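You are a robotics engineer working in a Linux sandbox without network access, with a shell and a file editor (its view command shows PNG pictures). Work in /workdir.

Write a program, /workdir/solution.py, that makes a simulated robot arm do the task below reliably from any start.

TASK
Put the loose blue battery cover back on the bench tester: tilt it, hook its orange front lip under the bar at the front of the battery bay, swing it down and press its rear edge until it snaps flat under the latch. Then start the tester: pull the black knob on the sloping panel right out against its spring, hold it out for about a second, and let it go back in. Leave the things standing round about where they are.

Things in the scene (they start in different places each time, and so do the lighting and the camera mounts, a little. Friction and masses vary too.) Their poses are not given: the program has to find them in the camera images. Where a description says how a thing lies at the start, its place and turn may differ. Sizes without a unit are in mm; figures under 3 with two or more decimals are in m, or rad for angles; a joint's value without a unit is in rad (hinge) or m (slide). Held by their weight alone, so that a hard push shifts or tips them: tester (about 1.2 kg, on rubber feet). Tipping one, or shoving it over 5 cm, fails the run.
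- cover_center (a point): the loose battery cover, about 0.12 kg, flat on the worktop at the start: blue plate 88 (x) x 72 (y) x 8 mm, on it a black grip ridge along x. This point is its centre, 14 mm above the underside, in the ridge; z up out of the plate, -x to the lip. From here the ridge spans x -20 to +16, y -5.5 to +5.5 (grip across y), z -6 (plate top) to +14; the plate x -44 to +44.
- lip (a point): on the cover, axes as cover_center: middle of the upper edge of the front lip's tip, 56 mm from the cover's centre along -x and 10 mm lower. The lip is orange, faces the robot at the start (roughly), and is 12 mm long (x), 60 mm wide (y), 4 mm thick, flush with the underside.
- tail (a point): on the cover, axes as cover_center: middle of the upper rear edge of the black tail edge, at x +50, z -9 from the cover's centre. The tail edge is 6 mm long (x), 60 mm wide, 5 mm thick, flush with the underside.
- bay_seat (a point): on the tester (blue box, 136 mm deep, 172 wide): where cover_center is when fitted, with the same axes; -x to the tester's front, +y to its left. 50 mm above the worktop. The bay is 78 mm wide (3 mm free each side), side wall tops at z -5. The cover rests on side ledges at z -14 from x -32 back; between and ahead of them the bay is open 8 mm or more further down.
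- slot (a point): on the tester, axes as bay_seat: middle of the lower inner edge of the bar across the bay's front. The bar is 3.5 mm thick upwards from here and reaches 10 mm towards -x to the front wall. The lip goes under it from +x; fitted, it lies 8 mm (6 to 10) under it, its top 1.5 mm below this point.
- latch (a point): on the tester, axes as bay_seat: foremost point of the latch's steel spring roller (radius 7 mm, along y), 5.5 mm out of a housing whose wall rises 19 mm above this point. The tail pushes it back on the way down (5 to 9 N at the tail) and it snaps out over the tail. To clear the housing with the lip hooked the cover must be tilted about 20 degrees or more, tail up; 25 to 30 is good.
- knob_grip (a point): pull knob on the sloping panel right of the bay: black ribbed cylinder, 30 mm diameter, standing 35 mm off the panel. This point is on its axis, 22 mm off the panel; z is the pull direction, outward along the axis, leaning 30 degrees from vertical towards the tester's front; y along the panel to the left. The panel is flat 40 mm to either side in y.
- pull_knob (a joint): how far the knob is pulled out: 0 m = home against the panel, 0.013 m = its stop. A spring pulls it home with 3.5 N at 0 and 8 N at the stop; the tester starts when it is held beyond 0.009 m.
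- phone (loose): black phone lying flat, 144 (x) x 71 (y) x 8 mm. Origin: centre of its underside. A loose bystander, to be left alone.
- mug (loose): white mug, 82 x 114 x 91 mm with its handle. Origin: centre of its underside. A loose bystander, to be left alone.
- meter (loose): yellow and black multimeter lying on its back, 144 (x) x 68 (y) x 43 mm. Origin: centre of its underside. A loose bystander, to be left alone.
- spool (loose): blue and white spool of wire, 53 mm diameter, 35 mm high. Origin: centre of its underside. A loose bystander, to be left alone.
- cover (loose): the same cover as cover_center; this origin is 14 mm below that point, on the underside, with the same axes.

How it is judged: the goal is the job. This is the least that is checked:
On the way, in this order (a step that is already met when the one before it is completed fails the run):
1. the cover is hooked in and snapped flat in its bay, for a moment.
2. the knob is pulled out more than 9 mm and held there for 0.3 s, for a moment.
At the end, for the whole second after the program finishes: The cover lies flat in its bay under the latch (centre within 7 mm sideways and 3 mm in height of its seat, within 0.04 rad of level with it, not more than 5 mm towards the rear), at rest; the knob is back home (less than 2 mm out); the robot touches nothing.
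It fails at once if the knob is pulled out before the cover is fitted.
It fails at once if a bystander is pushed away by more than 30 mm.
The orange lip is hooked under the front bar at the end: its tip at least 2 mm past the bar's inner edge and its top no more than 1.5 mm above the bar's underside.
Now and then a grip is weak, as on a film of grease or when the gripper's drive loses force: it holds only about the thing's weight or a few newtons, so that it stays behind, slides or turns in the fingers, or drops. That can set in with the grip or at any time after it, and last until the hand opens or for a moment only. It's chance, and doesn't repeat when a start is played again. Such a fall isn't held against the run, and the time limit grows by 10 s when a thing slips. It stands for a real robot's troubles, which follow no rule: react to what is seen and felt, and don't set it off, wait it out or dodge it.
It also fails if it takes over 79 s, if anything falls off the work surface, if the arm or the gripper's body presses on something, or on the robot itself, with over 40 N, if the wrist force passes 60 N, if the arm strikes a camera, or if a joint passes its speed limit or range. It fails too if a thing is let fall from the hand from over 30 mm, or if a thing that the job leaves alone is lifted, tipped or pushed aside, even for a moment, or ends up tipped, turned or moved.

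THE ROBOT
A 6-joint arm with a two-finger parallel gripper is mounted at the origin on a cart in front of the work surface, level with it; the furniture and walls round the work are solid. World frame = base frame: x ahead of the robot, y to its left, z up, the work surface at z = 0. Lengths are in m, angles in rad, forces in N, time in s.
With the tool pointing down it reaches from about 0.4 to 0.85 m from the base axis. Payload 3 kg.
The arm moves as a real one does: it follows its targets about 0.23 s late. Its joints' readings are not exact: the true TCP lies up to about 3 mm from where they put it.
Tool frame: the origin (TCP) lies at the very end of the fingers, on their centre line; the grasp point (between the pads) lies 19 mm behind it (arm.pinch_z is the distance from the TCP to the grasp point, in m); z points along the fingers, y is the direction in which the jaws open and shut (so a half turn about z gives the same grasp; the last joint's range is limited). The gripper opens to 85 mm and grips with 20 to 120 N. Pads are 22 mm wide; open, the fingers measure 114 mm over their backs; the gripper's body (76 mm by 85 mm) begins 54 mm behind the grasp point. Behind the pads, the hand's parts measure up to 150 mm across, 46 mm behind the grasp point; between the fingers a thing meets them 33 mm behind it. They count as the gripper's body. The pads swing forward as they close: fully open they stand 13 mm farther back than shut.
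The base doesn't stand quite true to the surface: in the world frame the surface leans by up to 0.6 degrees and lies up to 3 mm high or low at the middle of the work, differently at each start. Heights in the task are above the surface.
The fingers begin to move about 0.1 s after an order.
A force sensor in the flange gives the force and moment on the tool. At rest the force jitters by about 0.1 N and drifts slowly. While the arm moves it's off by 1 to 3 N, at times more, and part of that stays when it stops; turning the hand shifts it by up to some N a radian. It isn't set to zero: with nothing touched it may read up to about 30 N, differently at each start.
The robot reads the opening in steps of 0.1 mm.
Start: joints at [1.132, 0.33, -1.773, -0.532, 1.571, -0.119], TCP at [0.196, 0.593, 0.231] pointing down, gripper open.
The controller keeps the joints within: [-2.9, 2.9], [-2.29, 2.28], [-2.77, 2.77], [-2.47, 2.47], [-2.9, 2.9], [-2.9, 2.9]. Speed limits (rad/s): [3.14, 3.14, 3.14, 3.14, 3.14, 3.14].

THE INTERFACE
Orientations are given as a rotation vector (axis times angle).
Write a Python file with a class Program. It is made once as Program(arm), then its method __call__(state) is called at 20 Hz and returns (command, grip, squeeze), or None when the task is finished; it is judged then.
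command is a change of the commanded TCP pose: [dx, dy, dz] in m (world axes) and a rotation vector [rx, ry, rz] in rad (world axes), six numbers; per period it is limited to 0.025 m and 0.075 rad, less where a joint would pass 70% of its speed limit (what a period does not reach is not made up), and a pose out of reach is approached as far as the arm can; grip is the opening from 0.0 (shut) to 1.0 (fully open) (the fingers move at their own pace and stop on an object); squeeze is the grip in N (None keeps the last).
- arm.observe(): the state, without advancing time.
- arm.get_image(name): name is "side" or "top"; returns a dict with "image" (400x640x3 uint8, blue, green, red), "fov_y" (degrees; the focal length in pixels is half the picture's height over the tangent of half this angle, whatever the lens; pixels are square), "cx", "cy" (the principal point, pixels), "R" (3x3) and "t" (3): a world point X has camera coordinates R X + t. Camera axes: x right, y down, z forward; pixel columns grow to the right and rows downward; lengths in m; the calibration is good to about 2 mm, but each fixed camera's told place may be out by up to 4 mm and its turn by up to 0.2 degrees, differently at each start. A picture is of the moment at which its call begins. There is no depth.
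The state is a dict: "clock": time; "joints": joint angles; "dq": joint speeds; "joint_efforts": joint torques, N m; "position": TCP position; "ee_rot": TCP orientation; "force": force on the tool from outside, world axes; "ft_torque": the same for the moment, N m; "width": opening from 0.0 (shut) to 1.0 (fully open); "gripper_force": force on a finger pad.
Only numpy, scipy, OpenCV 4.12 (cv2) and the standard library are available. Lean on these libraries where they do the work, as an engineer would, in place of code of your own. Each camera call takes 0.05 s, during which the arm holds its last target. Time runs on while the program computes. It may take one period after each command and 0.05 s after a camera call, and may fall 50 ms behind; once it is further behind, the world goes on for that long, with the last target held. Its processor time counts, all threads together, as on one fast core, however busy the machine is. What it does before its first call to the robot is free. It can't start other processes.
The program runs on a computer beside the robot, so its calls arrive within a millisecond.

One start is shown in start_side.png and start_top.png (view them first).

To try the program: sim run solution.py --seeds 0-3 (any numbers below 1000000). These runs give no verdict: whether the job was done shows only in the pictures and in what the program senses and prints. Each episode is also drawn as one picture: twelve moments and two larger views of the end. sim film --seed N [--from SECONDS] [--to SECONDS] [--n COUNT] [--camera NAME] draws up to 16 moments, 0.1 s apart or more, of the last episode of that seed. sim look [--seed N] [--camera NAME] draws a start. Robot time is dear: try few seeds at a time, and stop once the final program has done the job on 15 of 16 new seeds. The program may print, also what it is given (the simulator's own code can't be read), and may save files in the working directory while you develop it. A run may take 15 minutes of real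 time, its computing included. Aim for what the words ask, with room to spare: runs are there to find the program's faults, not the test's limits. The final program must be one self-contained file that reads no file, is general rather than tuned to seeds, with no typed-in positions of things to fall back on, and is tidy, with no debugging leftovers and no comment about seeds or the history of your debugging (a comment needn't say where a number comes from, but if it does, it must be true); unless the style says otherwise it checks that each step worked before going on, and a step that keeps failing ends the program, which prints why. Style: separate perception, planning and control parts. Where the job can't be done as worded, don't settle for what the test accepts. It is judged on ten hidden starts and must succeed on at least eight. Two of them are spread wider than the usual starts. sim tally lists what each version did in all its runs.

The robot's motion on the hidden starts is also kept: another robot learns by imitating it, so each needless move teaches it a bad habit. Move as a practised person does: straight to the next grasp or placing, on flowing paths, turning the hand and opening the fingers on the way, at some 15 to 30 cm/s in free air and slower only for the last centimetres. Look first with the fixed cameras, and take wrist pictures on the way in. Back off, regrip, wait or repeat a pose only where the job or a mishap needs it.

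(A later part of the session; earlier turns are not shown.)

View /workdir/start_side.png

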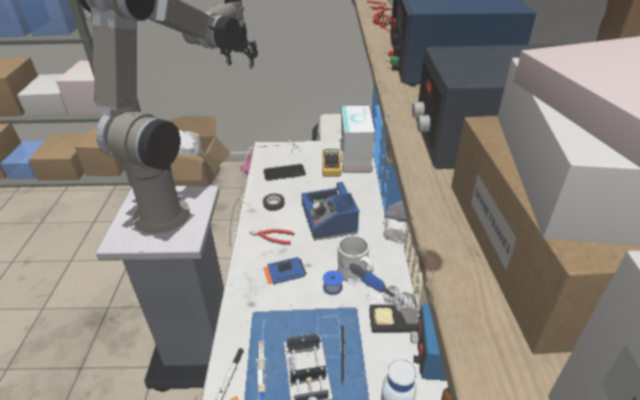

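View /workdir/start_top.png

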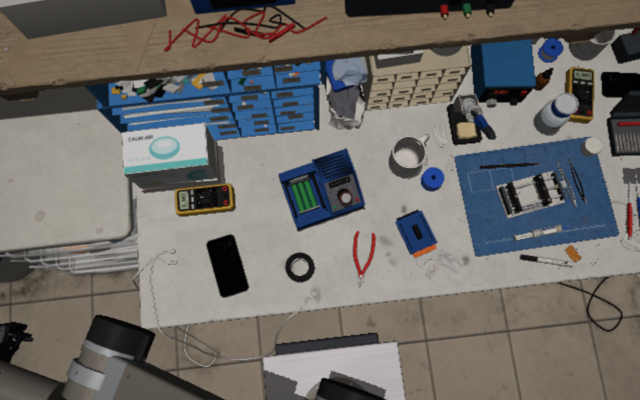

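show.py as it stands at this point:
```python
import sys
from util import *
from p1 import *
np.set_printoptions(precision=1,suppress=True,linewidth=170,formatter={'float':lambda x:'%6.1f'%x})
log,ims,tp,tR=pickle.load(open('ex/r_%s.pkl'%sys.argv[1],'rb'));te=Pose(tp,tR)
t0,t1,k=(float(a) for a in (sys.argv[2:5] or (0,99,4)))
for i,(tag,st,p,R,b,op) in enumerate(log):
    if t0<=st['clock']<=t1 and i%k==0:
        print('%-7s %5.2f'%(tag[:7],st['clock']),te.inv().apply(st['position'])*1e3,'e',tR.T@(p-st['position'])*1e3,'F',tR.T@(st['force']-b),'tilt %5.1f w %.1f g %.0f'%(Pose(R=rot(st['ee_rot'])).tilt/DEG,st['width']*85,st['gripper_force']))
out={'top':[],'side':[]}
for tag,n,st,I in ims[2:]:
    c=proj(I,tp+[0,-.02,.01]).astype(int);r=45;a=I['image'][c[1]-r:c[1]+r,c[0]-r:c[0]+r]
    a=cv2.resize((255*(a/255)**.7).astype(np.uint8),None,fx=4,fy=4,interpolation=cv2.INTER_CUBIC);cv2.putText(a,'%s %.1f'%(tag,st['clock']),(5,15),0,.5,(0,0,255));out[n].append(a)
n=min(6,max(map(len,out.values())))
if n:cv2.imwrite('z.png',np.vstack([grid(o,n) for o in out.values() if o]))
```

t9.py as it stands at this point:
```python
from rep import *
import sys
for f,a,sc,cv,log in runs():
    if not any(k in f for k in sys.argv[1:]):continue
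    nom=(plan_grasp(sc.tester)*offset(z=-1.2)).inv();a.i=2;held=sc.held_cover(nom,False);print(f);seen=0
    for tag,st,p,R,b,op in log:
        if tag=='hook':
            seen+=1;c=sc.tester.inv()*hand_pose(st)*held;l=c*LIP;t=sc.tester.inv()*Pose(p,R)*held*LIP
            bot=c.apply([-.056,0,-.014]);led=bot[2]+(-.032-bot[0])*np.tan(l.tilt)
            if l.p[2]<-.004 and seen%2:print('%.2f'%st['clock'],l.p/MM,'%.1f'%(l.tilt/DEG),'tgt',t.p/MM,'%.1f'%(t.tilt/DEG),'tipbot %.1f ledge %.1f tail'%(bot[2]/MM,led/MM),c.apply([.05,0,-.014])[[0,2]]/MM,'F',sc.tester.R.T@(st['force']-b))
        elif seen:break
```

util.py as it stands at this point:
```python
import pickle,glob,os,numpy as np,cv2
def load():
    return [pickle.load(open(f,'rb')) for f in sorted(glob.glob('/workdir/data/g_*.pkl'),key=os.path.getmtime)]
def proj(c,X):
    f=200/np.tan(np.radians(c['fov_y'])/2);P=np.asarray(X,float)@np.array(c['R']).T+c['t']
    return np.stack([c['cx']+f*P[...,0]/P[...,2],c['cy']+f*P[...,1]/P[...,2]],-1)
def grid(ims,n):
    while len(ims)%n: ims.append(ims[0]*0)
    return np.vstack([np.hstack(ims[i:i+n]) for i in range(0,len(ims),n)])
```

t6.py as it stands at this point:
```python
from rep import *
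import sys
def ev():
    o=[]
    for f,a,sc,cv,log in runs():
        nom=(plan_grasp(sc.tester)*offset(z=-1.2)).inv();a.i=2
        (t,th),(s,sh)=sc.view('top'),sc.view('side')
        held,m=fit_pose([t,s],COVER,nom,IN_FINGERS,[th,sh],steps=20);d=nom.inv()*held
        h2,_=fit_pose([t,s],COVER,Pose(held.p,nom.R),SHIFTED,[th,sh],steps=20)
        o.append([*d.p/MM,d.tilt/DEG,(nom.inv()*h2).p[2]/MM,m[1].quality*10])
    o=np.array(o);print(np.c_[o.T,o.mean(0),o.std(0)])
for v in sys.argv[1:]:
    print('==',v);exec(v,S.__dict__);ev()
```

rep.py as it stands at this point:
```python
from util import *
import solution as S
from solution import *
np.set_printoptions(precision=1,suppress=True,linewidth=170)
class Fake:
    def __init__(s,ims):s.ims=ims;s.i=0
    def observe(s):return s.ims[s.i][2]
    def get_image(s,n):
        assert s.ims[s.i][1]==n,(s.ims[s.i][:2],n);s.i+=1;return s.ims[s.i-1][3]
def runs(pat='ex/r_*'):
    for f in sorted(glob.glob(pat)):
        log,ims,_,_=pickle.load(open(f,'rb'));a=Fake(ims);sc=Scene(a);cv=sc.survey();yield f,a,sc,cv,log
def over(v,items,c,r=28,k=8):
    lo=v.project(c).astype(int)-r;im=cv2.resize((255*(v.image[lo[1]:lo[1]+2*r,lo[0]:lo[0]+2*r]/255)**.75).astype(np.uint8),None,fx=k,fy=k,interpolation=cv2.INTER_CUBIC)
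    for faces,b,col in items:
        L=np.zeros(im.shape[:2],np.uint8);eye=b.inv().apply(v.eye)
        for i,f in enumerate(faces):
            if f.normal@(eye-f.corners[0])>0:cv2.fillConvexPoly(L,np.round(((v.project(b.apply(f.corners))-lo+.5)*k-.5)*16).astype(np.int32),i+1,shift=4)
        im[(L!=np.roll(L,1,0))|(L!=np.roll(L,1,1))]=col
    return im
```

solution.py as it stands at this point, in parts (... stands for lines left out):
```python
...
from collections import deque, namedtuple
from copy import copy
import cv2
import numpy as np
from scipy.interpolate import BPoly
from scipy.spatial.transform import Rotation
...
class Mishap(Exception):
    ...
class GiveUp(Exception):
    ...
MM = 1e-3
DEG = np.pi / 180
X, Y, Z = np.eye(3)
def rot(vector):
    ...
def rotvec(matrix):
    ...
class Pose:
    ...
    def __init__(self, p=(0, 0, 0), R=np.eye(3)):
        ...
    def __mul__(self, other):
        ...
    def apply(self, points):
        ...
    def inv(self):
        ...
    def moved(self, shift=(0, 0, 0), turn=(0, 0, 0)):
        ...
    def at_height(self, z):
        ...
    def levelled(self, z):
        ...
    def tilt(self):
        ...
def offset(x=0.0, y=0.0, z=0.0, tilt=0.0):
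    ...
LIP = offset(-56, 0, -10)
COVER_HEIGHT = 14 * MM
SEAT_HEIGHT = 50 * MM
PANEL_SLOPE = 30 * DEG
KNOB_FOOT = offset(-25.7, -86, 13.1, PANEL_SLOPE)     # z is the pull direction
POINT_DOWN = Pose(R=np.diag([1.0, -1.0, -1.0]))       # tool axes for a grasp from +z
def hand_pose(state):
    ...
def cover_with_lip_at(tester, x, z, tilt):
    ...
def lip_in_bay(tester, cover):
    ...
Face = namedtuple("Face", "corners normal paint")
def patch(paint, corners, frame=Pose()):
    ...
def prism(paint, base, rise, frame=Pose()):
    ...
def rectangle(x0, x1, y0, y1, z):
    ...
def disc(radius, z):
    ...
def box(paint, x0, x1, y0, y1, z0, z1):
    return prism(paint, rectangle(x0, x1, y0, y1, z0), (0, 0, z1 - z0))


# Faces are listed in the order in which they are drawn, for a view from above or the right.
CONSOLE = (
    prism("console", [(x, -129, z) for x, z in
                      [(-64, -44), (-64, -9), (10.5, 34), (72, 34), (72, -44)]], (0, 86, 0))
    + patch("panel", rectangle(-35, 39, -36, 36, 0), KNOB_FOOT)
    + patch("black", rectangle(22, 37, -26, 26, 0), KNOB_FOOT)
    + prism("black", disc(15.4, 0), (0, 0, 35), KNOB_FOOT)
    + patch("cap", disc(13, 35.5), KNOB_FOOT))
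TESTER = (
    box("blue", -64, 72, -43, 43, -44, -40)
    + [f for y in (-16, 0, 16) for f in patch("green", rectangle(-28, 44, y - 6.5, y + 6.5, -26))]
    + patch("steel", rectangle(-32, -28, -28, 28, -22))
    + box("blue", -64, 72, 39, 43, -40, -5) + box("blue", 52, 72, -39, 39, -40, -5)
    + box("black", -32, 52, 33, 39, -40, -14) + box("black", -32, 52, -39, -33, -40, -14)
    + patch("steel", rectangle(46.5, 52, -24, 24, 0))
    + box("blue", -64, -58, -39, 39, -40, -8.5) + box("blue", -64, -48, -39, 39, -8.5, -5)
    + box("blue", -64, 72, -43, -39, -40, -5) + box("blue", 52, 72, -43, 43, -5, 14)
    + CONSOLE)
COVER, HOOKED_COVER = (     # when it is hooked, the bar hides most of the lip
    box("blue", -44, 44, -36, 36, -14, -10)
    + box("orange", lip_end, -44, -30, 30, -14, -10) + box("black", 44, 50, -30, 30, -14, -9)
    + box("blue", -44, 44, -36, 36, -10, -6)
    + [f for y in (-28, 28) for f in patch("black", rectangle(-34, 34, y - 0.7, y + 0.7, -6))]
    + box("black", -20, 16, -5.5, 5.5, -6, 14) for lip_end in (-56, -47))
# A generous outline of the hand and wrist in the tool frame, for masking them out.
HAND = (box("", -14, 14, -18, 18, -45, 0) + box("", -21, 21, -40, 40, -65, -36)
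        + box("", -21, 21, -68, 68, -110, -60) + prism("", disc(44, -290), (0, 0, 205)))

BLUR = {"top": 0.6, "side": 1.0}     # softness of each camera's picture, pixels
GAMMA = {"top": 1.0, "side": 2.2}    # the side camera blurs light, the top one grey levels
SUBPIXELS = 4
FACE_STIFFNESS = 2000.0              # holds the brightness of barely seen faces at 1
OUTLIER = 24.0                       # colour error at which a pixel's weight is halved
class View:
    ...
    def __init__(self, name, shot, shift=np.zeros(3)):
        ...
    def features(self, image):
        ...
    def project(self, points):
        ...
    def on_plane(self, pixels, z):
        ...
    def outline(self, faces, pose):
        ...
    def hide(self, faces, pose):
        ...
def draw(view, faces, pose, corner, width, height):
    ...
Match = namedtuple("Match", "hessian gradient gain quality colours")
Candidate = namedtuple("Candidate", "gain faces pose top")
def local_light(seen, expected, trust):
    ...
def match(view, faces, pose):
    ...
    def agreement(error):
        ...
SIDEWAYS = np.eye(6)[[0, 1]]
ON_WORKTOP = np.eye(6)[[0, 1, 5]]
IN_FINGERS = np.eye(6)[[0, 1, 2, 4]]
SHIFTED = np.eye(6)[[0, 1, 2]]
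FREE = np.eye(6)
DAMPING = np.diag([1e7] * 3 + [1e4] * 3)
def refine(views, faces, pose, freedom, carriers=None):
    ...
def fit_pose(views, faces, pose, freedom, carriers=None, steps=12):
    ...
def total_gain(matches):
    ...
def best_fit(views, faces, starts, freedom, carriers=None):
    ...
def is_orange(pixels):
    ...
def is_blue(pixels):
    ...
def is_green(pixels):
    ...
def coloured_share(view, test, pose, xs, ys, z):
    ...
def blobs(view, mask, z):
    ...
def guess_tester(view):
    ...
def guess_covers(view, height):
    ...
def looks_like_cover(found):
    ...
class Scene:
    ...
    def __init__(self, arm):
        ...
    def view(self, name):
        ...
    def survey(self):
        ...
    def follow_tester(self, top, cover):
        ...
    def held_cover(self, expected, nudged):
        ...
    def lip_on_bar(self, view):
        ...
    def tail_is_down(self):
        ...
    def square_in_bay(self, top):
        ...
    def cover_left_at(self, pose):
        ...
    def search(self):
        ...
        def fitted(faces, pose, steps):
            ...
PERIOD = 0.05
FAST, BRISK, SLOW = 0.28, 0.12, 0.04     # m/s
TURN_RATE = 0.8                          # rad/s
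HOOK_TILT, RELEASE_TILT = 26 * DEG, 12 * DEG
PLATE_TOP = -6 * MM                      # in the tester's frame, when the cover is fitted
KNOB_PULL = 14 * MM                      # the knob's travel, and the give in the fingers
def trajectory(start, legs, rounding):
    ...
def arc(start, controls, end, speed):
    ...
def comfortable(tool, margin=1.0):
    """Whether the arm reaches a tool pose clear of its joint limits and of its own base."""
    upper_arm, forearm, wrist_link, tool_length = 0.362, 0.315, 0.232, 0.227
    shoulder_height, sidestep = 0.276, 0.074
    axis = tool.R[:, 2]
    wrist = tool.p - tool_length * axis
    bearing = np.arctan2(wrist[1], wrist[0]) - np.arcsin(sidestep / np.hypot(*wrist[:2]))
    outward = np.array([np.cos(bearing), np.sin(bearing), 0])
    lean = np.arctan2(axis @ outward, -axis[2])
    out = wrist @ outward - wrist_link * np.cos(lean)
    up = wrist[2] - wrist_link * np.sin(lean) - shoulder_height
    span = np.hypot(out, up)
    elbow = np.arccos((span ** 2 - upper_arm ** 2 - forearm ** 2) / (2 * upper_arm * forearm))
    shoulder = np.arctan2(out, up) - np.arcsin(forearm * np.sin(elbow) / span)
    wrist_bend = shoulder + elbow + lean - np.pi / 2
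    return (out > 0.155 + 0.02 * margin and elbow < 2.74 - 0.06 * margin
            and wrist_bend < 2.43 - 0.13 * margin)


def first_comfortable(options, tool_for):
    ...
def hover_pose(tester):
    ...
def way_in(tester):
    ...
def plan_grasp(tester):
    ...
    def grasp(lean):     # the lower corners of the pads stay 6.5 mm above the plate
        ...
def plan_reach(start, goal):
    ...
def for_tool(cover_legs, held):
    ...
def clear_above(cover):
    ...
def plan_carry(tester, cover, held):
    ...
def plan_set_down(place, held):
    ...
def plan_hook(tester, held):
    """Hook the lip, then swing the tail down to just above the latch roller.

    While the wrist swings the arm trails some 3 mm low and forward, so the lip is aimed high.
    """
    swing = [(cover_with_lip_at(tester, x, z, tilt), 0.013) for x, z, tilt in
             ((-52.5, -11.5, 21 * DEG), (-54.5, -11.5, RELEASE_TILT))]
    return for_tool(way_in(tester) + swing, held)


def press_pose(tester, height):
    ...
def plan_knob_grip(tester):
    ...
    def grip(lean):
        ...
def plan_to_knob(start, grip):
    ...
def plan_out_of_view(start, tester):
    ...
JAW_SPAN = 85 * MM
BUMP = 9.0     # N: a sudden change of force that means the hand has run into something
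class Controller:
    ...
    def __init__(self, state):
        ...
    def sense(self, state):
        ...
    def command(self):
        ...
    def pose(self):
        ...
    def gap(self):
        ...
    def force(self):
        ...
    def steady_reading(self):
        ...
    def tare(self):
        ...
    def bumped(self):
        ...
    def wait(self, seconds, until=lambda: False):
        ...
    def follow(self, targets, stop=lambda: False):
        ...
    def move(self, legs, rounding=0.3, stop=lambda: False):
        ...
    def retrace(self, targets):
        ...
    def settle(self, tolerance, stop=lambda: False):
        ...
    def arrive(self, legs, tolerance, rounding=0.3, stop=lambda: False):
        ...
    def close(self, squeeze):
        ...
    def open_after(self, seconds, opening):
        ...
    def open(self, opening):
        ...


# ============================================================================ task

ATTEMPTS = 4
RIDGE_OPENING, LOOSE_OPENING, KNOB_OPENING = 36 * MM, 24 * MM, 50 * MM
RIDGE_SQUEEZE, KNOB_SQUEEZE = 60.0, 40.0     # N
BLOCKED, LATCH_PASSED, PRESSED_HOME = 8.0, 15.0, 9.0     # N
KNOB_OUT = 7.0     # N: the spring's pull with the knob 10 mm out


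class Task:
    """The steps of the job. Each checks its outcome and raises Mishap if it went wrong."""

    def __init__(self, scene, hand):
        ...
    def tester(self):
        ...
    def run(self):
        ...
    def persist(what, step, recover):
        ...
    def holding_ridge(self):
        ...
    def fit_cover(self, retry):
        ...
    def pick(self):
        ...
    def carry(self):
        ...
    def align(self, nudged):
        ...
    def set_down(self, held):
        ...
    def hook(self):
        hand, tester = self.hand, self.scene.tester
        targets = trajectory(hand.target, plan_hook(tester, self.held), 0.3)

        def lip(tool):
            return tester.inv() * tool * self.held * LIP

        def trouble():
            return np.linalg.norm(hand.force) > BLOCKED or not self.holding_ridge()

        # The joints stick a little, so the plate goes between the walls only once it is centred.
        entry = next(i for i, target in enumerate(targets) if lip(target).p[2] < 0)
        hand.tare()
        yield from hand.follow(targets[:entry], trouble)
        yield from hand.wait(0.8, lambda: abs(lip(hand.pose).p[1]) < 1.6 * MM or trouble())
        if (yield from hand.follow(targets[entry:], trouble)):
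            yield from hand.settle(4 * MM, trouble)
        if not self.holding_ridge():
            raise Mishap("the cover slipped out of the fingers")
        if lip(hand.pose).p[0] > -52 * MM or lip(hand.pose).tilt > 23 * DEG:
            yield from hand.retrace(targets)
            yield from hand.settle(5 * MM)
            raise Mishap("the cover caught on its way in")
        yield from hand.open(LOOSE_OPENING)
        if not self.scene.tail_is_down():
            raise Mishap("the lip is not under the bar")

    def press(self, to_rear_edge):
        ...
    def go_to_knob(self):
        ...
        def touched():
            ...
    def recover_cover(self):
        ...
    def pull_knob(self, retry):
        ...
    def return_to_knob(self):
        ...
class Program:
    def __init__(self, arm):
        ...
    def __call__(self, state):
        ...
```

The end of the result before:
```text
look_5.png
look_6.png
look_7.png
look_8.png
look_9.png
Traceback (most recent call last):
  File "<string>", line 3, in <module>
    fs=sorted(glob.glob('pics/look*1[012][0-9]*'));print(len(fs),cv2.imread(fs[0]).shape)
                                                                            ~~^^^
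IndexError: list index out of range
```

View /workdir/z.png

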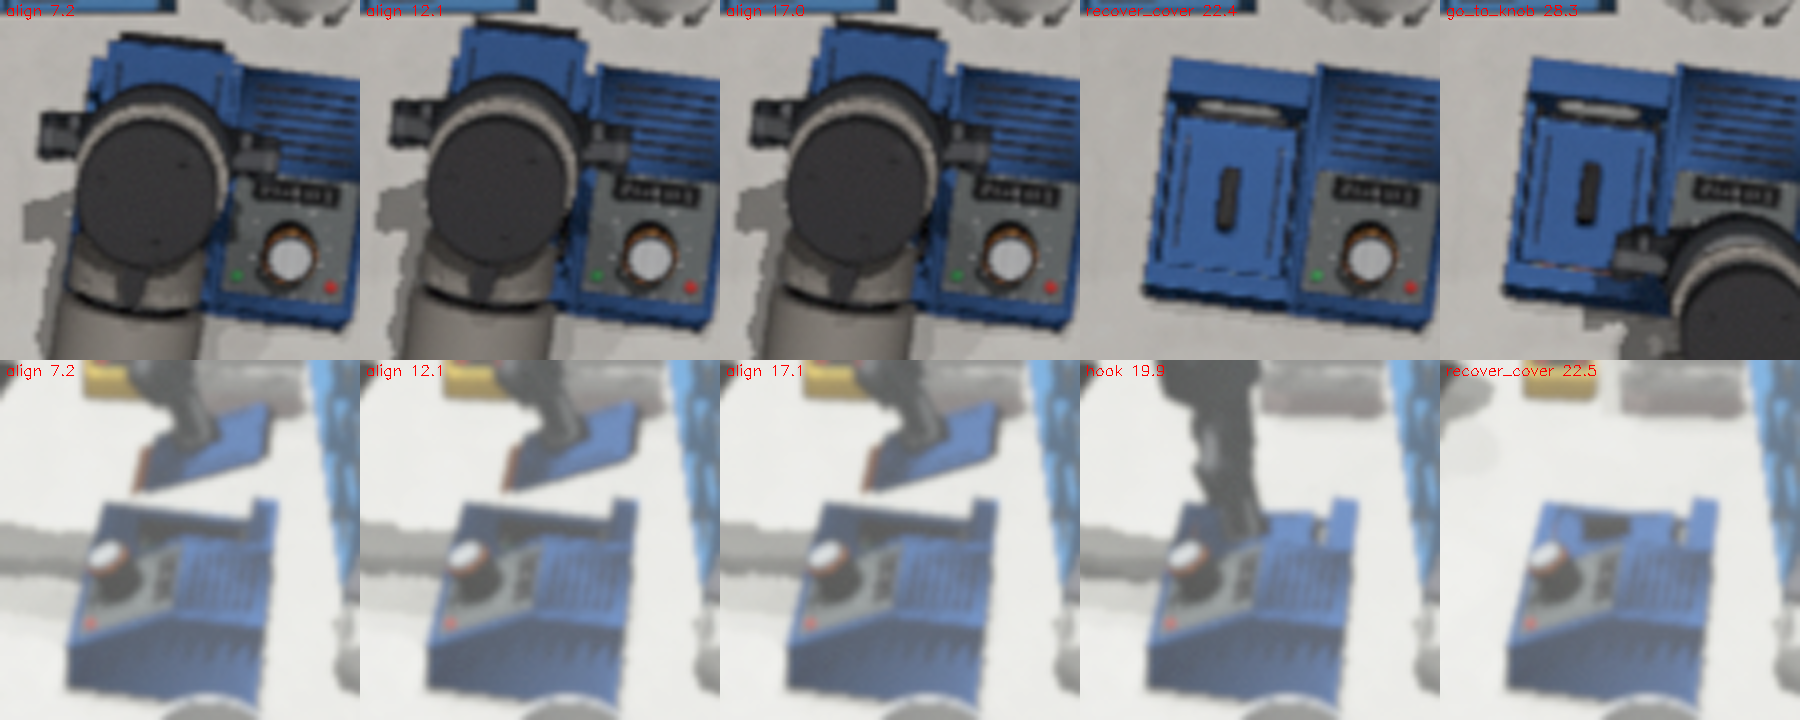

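```bash
cd /workdir; python3 show.py -0.00739 0 0 1; cp z.png z1.png; python3 t9.py 00739 04285 00124| awk 'NR%2==1 || /ex/' | cut -c1-140; python3 -c "
from util import *
fs=sorted(glob.glob('pics/look_*'),key=os.path.getmtime)[-30:];print(len(fs),cv2.imread(fs[0]).shape)
cv2.imwrite('z.png',grid([cv2.imread(f)[90:320,150:510] for f in fs],5))"
```

View /workdir/z.png

View /workdir/z1.png

View /workdir/pics/film_34_12.png

```text
pick     0.00 [-387.6  616.6  180.7] e [   0.2   -0.2    0.0] F [   0.0    0.0    0.0] tilt  -0.1 w 85.0 g 0
ex/r_-0.00739.pkl
8.28 [-42.5   0.1  -9.9] 26.2 tgt [-48.7  -0.  -14.1] 26.1 tipbot -13.4 ledge -9.2 tail [54.4 33.4] F [ 0.1 -0.6  0.3]
8.48 [-47.    0.2 -12.7] 26.2 tgt [-53.1  -0.  -14.3] 25.8 tipbot -16.3 ledge -9.8 tail [49.9 30.4] F [ 0.4  0.4 -0.6]
8.68 [-51.1   0.3 -13.8] 26.0 tgt [-53.1  -0.  -13. ] 23.4 tipbot -17.4 ledge -9.0 tail [46. 29.] F [-0.2 -0.   0.3]
8.88 [-57.1   1.5 -16.2] 23.7 tgt [-52.7  -0.  -11.7] 20.5 tipbot -19.8 ledge -9.5 tail [41.5 22.9] F [-0.3 -0.4  0.4]
9.08 [-57.1  -0.6 -15.4] 21.1 tgt [-53.4  -0.  -11.7] 17.5 tipbot -19.2 ledge -10.0 tail [43.2 19. ] F [0.9 0.2 0.6]
9.28 [-57.5  -1.3 -15.3] 18.2 tgt [-54.   -0.  -11.6] 14.5 tipbot -19.1 ledge -11.1 tail [44.4 14. ] F [-0.9  0.1  0.5]
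9.48 [-58.1  -1.3 -15.4] 15.3 tgt [-54.4  -0.  -11.6] 12.3 tipbot -19.3 ledge -12.4 tail [45.2  8.6] F [-0.2 -0.2  1.3]
9.68 [-58.1  -1.3 -15. ] 12.9 tgt [-54.4  -0.  -11.6] 12.1 tipbot -18.9 ledge -13.1 tail [46.1  4.8] F [-0.   0.8  6.2]
9.88 [-58.3  -1.3 -14.6] 12.2 tgt [-58.1  -1.3 -14.8] 12.6 tipbot -18.5 ledge -13.0 tail [46.1  3.8] F [-0.6 -0.7  2.2]
ex/r_0.00124.pkl
8.07 [-41.   -0.   -5.8] 26.2 tgt [-44.9  -0.1 -13.2] 26.1 tipbot -9.3 ledge -5.8 tail [55.9 37.4] F [ 0.4 -0.2  1. ]
8.27 [-42.9   0.7 -10.5] 26.3 tgt [-49.8  -0.1 -14.2] 26.1 tipbot -14.1 ledge -9.6 tail [54.  32.8] F [ 0.7 -0.6  1. ]
8.47 [-45.9   1.1 -12. ] 26.4 tgt [-53.4  -0.1 -14.1] 25.4 tipbot -15.6 ledge -9.6 tail [50.8 31.6] F [0.9 0.7 0.4]
8.67 [-51.1  -0.1 -13.9] 25.9 tgt [-52.9  -0.1 -12.5] 22.6 tipbot -17.5 ledge -9.1 tail [46.  28.8] F [ 0.3 -0.2  1. ]
8.87 [-55.6   1.3 -14.8] 23.5 tgt [-52.9  -0.1 -11.6] 19.5 tipbot -18.5 ledge -8.9 tail [43.2 23.7] F [0.9 0.1 1.3]
9.07 [-58.2   1.3 -15.1] 20.4 tgt [-53.6  -0.1 -11.6] 16.5 tipbot -18.9 ledge -9.6 tail [42.5 18. ] F [ 0.5 -0.3  1.1]
9.27 [-58.8   1.4 -15.1] 17.3 tgt [-54.2  -0.1 -11.6] 13.4 tipbot -18.9 ledge -10.9 tail [43.5 12.7] F [ 0.9 -0.2  0.7]
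9.47 [-59.5   1.4 -15.2] 14.3 tgt [-54.4  -0.1 -11.6] 12.1 tipbot -19.0 ledge -12.3 tail [44.2  7.2] F [0.5 0.  0.6]
9.67 [-59.5   1.4 -14.7] 12.5 tgt [-54.4  -0.1 -11.6] 12.1 tipbot -18.6 ledge -12.7 tail [44.9  4.3] F [1.  0.6 1.6]
9.87 [-56.4   0.7 -12.5] 12.2 tgt [-54.4  -0.1 -11.6] 12.1 tipbot -16.4 ledge -11.3 tail [48.  6.] F [0.3 0.2 1.6]
ex/r_0.04285.pkl
9.00 [-41.6   0.2  -7.4] 26.1 tgt [-46.1   0.  -13.6] 26.1 tipbot -11.0 ledge -7.1 tail [55.4 35.8] F [-0.   0.4  0.1]
9.20 [-42.6   0.2 -11. ] 26.4 tgt [-51.    0.  -14.3] 26.1 tipbot -14.6 ledge -10.2 tail [54.1 32.6] F [ 0.  -0.2 -0.4]
9.40 [-47.3   0.2 -12.7] 26.4 tgt [-53.6   0.  -13.9] 24.9 tipbot -16.3 ledge -9.6 tail [49.4 30.8] F [ 0.4 -0.1  0.2]
9.60 [-52.1   0.3 -14.5] 25.4 tgt [-52.8   0.  -12.2] 22.1 tipbot -18.1 ledge -9.4 tail [45.4 27.3] F [-0.2  0.5 -0.5]
9.80 [-56.    0.4 -15.2] 22.7 tgt [-53.    0.  -11.7] 19.3 tipbot -18.9 ledge -9.5 tail [43.3 21.9] F [-0.5 -0.5  0.3]
10.00 [-56.7   0.4 -14.8] 19.9 tgt [-53.7   0.  -11.7] 16.5 tipbot -18.6 ledge -10.1 tail [44.3 17.5] F [-1.2  0.1  0. ]
10.20 [-57.2   0.4 -14.8] 17.1 tgt [-54.2   0.  -11.6] 13.8 tipbot -18.6 ledge -11.2 tail [45.2 12.6] F [-0.5  0.6  0.1]
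10.40 [-57.5   0.4 -14.6] 14.5 tgt [-54.5   0.  -11.6] 12.1 tipbot -18.5 ledge -12.2 tail [46.1  8. ] F [-0.8  0.9  5.6]
10.60 [-57.4   0.4 -14. ] 12.6 tgt [-54.5   0.  -11.6] 12.1 tipbot -17.9 ledge -12.4 tail [46.9  5.2] F [-3.6  0.8 12.7]
30 (400, 640, 3)
```

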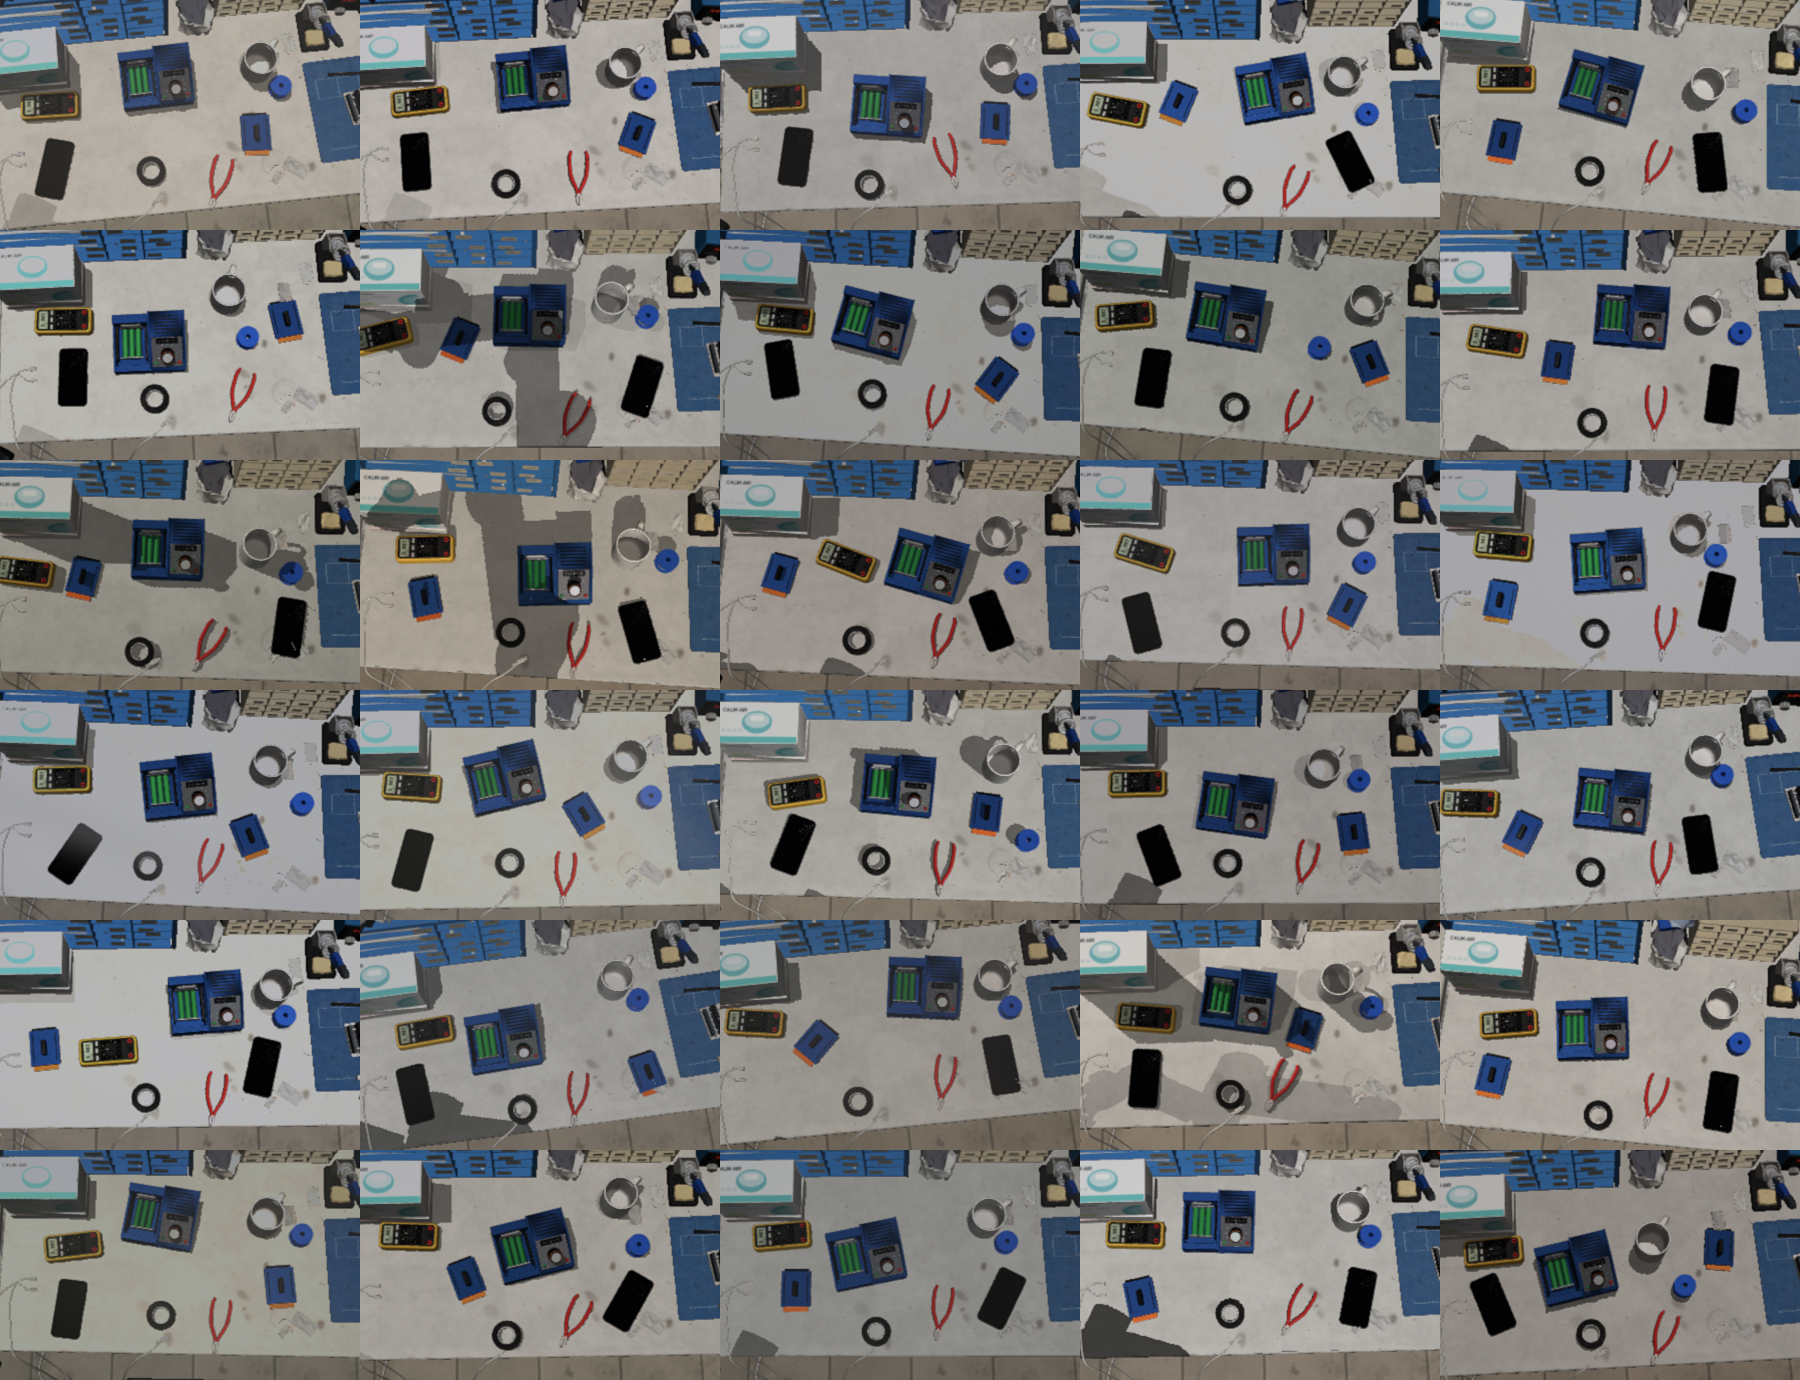

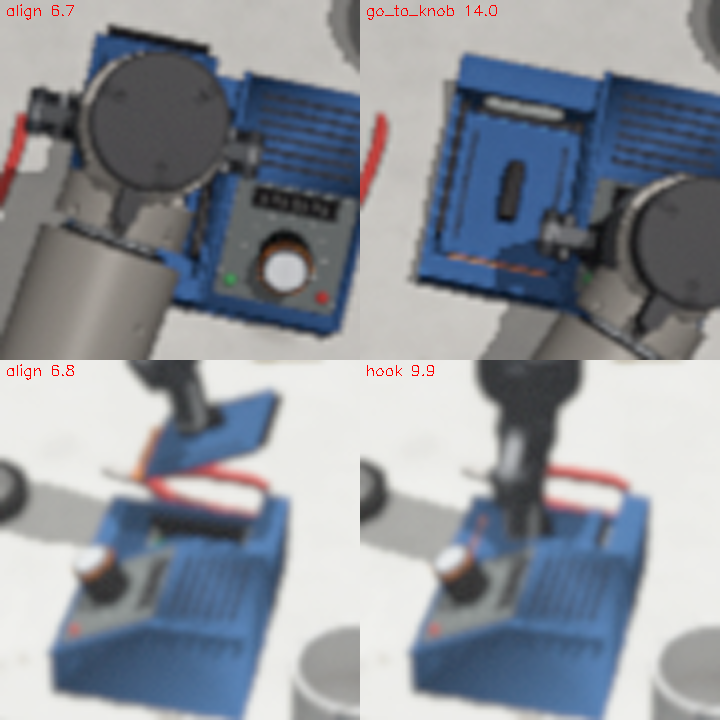

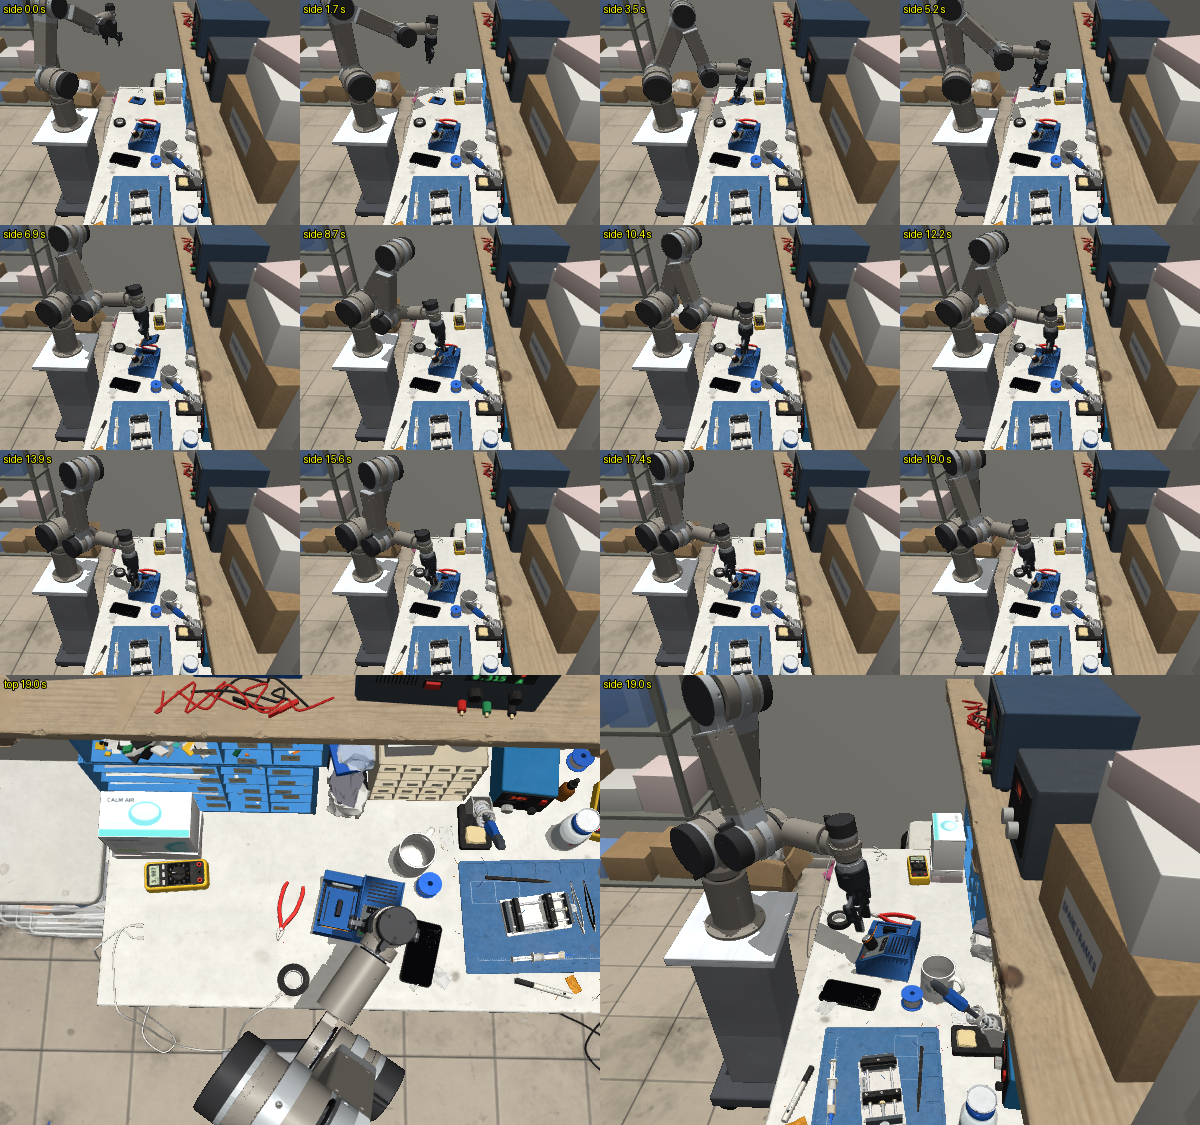

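```bash
cd /workdir; python3 - <<'E'
def rep(a,b,new):
    global s
    i=s.index(a);j=s.index(b,i);s=s[:i]+new+s[j:]
def sub(a,b):
    global s
    assert a in s,a
    s=s.replace(a,b)
s=open('p1.py').read()
sub('''prism("", disc(44, -290), (0, 0, 205)))''','''prism("", disc(43, -190), (0, 0, 105))
        + prism("", disc(36, -280), (0, 0, 90)) + box("", -200, 0, -40, 40, -265, -190))''')
open('p1.py','w').write(s)
s=open('p2.py').read()
sub("((-52.5, -11.5, 21 * DEG), (-54.5, -11.5, RELEASE_TILT))","((-52.5, -11, 21 * DEG), (-54, -10.5, RELEASE_TILT))")
sub("BLOCKED, LATCH_PASSED, PRESSED_HOME = 8.0","BLOCKED, LATCH_PASSED, PRESSED_HOME = 6.5")
sub("out > 0.155 + 0.02 * margin","out > 0.15 + 0.015 * margin")
sub("lip(hand.pose).p[0] > -52 * MM","lip(hand.pose).p[0] > -51.5 * MM")
open('p2.py','w').write(s)
E
cat p1.py p2.py > solution.py; export OMP_NUM_THREADS=1; python3 t6.py 0
cat > t10.py <<'E'
from rep import *
D=load();c=dict(D[0]['top'][0]);out=[]
for i,f in enumerate(sorted(glob.glob('pics/look_*'),key=os.path.getmtime)[-30:]):
    c['image']=cv2.imread(f);v=View('top',c);t=guess_tester(v);g=guess_covers(v,.014)
    if t is None or not g:print(i,'FAIL',t,g);continue
    t2,m=fit_pose([v],TESTER,t,ON_WORKTOP);c2,m2=fit_pose([v],COVER,g[0],ON_WORKTOP)
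    print(100+i,t2.p*1e3,(t2.p-t.p)*1e3,'%.1f q%.2f'%(rotvec(t2.R@t.R.T)[2]/DEG,m[0].quality),c2.p*1e3,(c2.p-g[0].p)*1e3,'%.1f q%.2f'%(rotvec(c2.R@g[0].R.T)[2]/DEG,m2[0].quality),len(g),[int(p.p[1]*1e3) for p in g[1:]])
    out+=[over(v,[(TESTER,t2,(0,255,255))],t2.p-Y*.04,50,2),over(v,[(COVER,c2,(0,255,255))],c2.p,33,3)[[0]+list(range(198))+[197]][:,[0]+list(range(198))+[197]]]
cv2.imwrite('z.png',grid(out,10))
E
python3 t10.py
```

View /workdir/z.png

```text
== 0
[[-0.2 -4.   1.2 -1.5 -0.4 -1.6  0.7 -5.8 -0.3 -1.3  2.1]
 [ 2.5  3.3  3.5  2.9  0.2  4.  -2.6  4.8 -0.3  2.   2.3]
 [-0.2  0.3  0.1  0.6  0.7  0.9 -0.9  2.2  0.5  0.5  0.8]
 [ 5.1  1.5  1.2  2.8  2.4  0.3  3.   0.3  0.4  1.9  1.5]
 [ 0.3  0.5  0.2  1.   0.6  1.  -0.9  2.1  0.6  0.6  0.7]
 [ 9.1  8.9  9.3  9.   9.5  9.1  9.   9.   9.   9.1  0.2]]
100 [530.4  69.   50. ] [-0.1  0.   0. ] 0.4 q0.78 [ 408.  -211.9   14. ] [ 0.2 -0.1  0. ] -0.7 q0.86 2 [248]
101 [528.3  29.6  50. ] [-0.5  0.5  0. ] 1.0 q0.71 [ 406.7 -264.4   14. ] [0.7 0.5 0. ] 0.7 q0.80 1 []
102 [469.8  43.1  50. ] [-0.5  0.6  0. ] -0.5 q0.76 [ 434.2 -260.6   14. ] [ 0.6 -0.2  0. ] -0.2 q0.88 2 [-719]
103 [498.4 -22.9  50. ] [-0.9  0.1  0. ] -0.7 q0.71 [492.3 169.   14. ] [ 0.4 -0.1  0. ] 0.2 q0.80 1 []
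104 [523.7  58.1  50. ] [-1.7  1.4  0. ] 0.7 q0.82 [398.2 253.   14. ] [0.7 0.1 0. ] -0.2 q0.90 2 [160]
105 [448.5  87.4  50. ] [-1.8  0.   0. ] 1.1 q0.75 [ 514.3 -290.2   14. ] [0.3 0.2 0. ] -0.0 q0.82 1 []
106 [514.8  39.2  50. ] [-1.7  0.7  0. ] -1.4 q0.87 [474.1 165.8  14. ] [ 0.4 -0.4  0. ] -0.5 q0.91 3 [227, -560]
107 [511.7  77.7  50. ] [-0.2  1.   0. ] 0.9 q0.77 [ 367.3 -262.5   14. ] [ 0.  -0.8  0. ] -0.3 q0.89 2 [172]
108 [522.3  94.   50. ] [-1.8  0.8  0. ] 0.8 q0.83 [ 408.4 -293.7   14. ] [0.6 0.  0. ] -0.0 q0.89 2 [155]
109 [515.9 -13.2  50. ] [-1.6  0.3  0. ] 0.1 q0.83 [419.  122.3  14. ] [0.5 0.4 0. ] -0.2 q0.90 2 [199]
110 [506.6  43.4  50. ] [-0.2  0.6  0. ] -0.4 q0.83 [454.8 206.   14. ] [ 0.5 -1.3  0. ] -0.4 q0.88 2 [194]
111 [442.6 -19.1  50. ] [-2.3  0.6  0. ] -1.2 q0.83 [404.5 250.   14. ] [ 1.  -0.6  0. ] -0.5 q0.92 2 [-632]
112 [478.6 -49.2  50. ] [-1.   0.3  0. ] 1.1 q0.80 [464.3 262.7  14. ] [ 0.5 -0.9  0. ] 0.1 q0.85 1 []
113 [490.5 -17.5  50. ] [-0.8  0.2  0. ] -4.1 q0.77 [ 377.  -239.3   14. ] [ 0.1 -0.5  0. ] 0.0 q0.84 2 [281]
114 [474.3  43.1  50. ] [-1.5 -0.3  0. ] -0.4 q0.76 [398.9 261.3  14. ] [ 0.  -1.6  0. ] -0.9 q0.84 1 []
115 [480.8  17.8  50. ] [-2.1 -0.1  0. ] -0.9 q0.79 [ 376.6 -194.    14. ] [ 0.3 -0.2  0. ] -0.1 q0.87 1 []
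116 [499.6  96.8  50. ] [-2.  -0.2  0. ] 0.3 q0.83 [ 429.7 -134.1   14. ] [0.2 0.2 0. ] -0.1 q0.91 2 [-679]
117 [496.5  18.6  50. ] [0.2 0.6 0. ] -1.3 q0.74 [ 432.2 -238.5   14. ] [1.  0.5 0. ] -0.2 q0.85 1 []
118 [452.5  73.1  50. ] [-0.4  0.4  0. ] -0.4 q0.80 [ 384.4 -252.6   14. ] [0.7 0.1 0. ] -0.3 q0.85 1 []
119 [459.6  34.2  50. ] [-2.1  0.5  0. ] 0.8 q0.75 [392.8 207.5  14. ] [ 0.3 -0.4  0. ] 0.1 q0.83 2 [240]
120 [516.4 -48.2  50. ] [-2.   0.2  0. ] -0.2 q0.73 [429.5 300.2  14. ] [0.1 0.3 0. ] -0.0 q0.84 1 []
121 [426.6 100.   50. ] [-0.1  0.1  0. ] 0.6 q0.78 [ 359.2 -285.7   14. ] [ 2.9 -9.5  0. ] 3.8 q0.78 2 [252]
122 [560.5 -44.3  50. ] [-2.1 -0.1  0. ] 0.2 q0.86 [441.1 174.9  14. ] [ 0.2 -0.5  0. ] -0.3 q0.93 2 [251]
123 [535.4  66.5  50. ] [-0.3  0.2  0. ] 1.1 q0.83 [ 468.9 -138.4   14. ] [ 0.3 -0.4  0. ] -0.1 q0.89 3 [213, 37]
124 [457.   79.8  50. ] [-1.6 -0.2  0. ] 2.2 q0.74 [363.5 278.8  14. ] [ 0.6 -0.5  0. ] 0.0 q0.83 1 []
125 [570.   58.4  50. ] [-1.8  0.9  0. ] -0.2 q0.81 [ 399.6 -270.5   14. ] [ 0.6 -0.2  0. ] 0.1 q0.91 1 []
126 [476.2  30.1  50. ] [-2.1 -1.2  0. ] 0.3 q0.85 [424.2 150.9  14. ] [0.2 0.6 0. ] 0.1 q0.92 1 []
127 [460.2  93.1  50. ] [-1.2  0.2  0. ] 0.6 q0.87 [400.8 224.3  14. ] [1.1 0.4 0. ] 0.7 q0.90 1 []
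128 [551.5 112.2  50. ] [-1.1  0.1  0. ] 1.0 q0.79 [379.5 260.9  14. ] [ 0.7 -0.4  0. ] -0.0 q0.89 2 [218]
129 [425.8 116.6  50. ] [-0.9 -0.2  0. ] 0.8 q0.86 [ 493.2 -273.1   14. ] [0.5 1.  0. ] 0.6 q0.88 2 [221]
```

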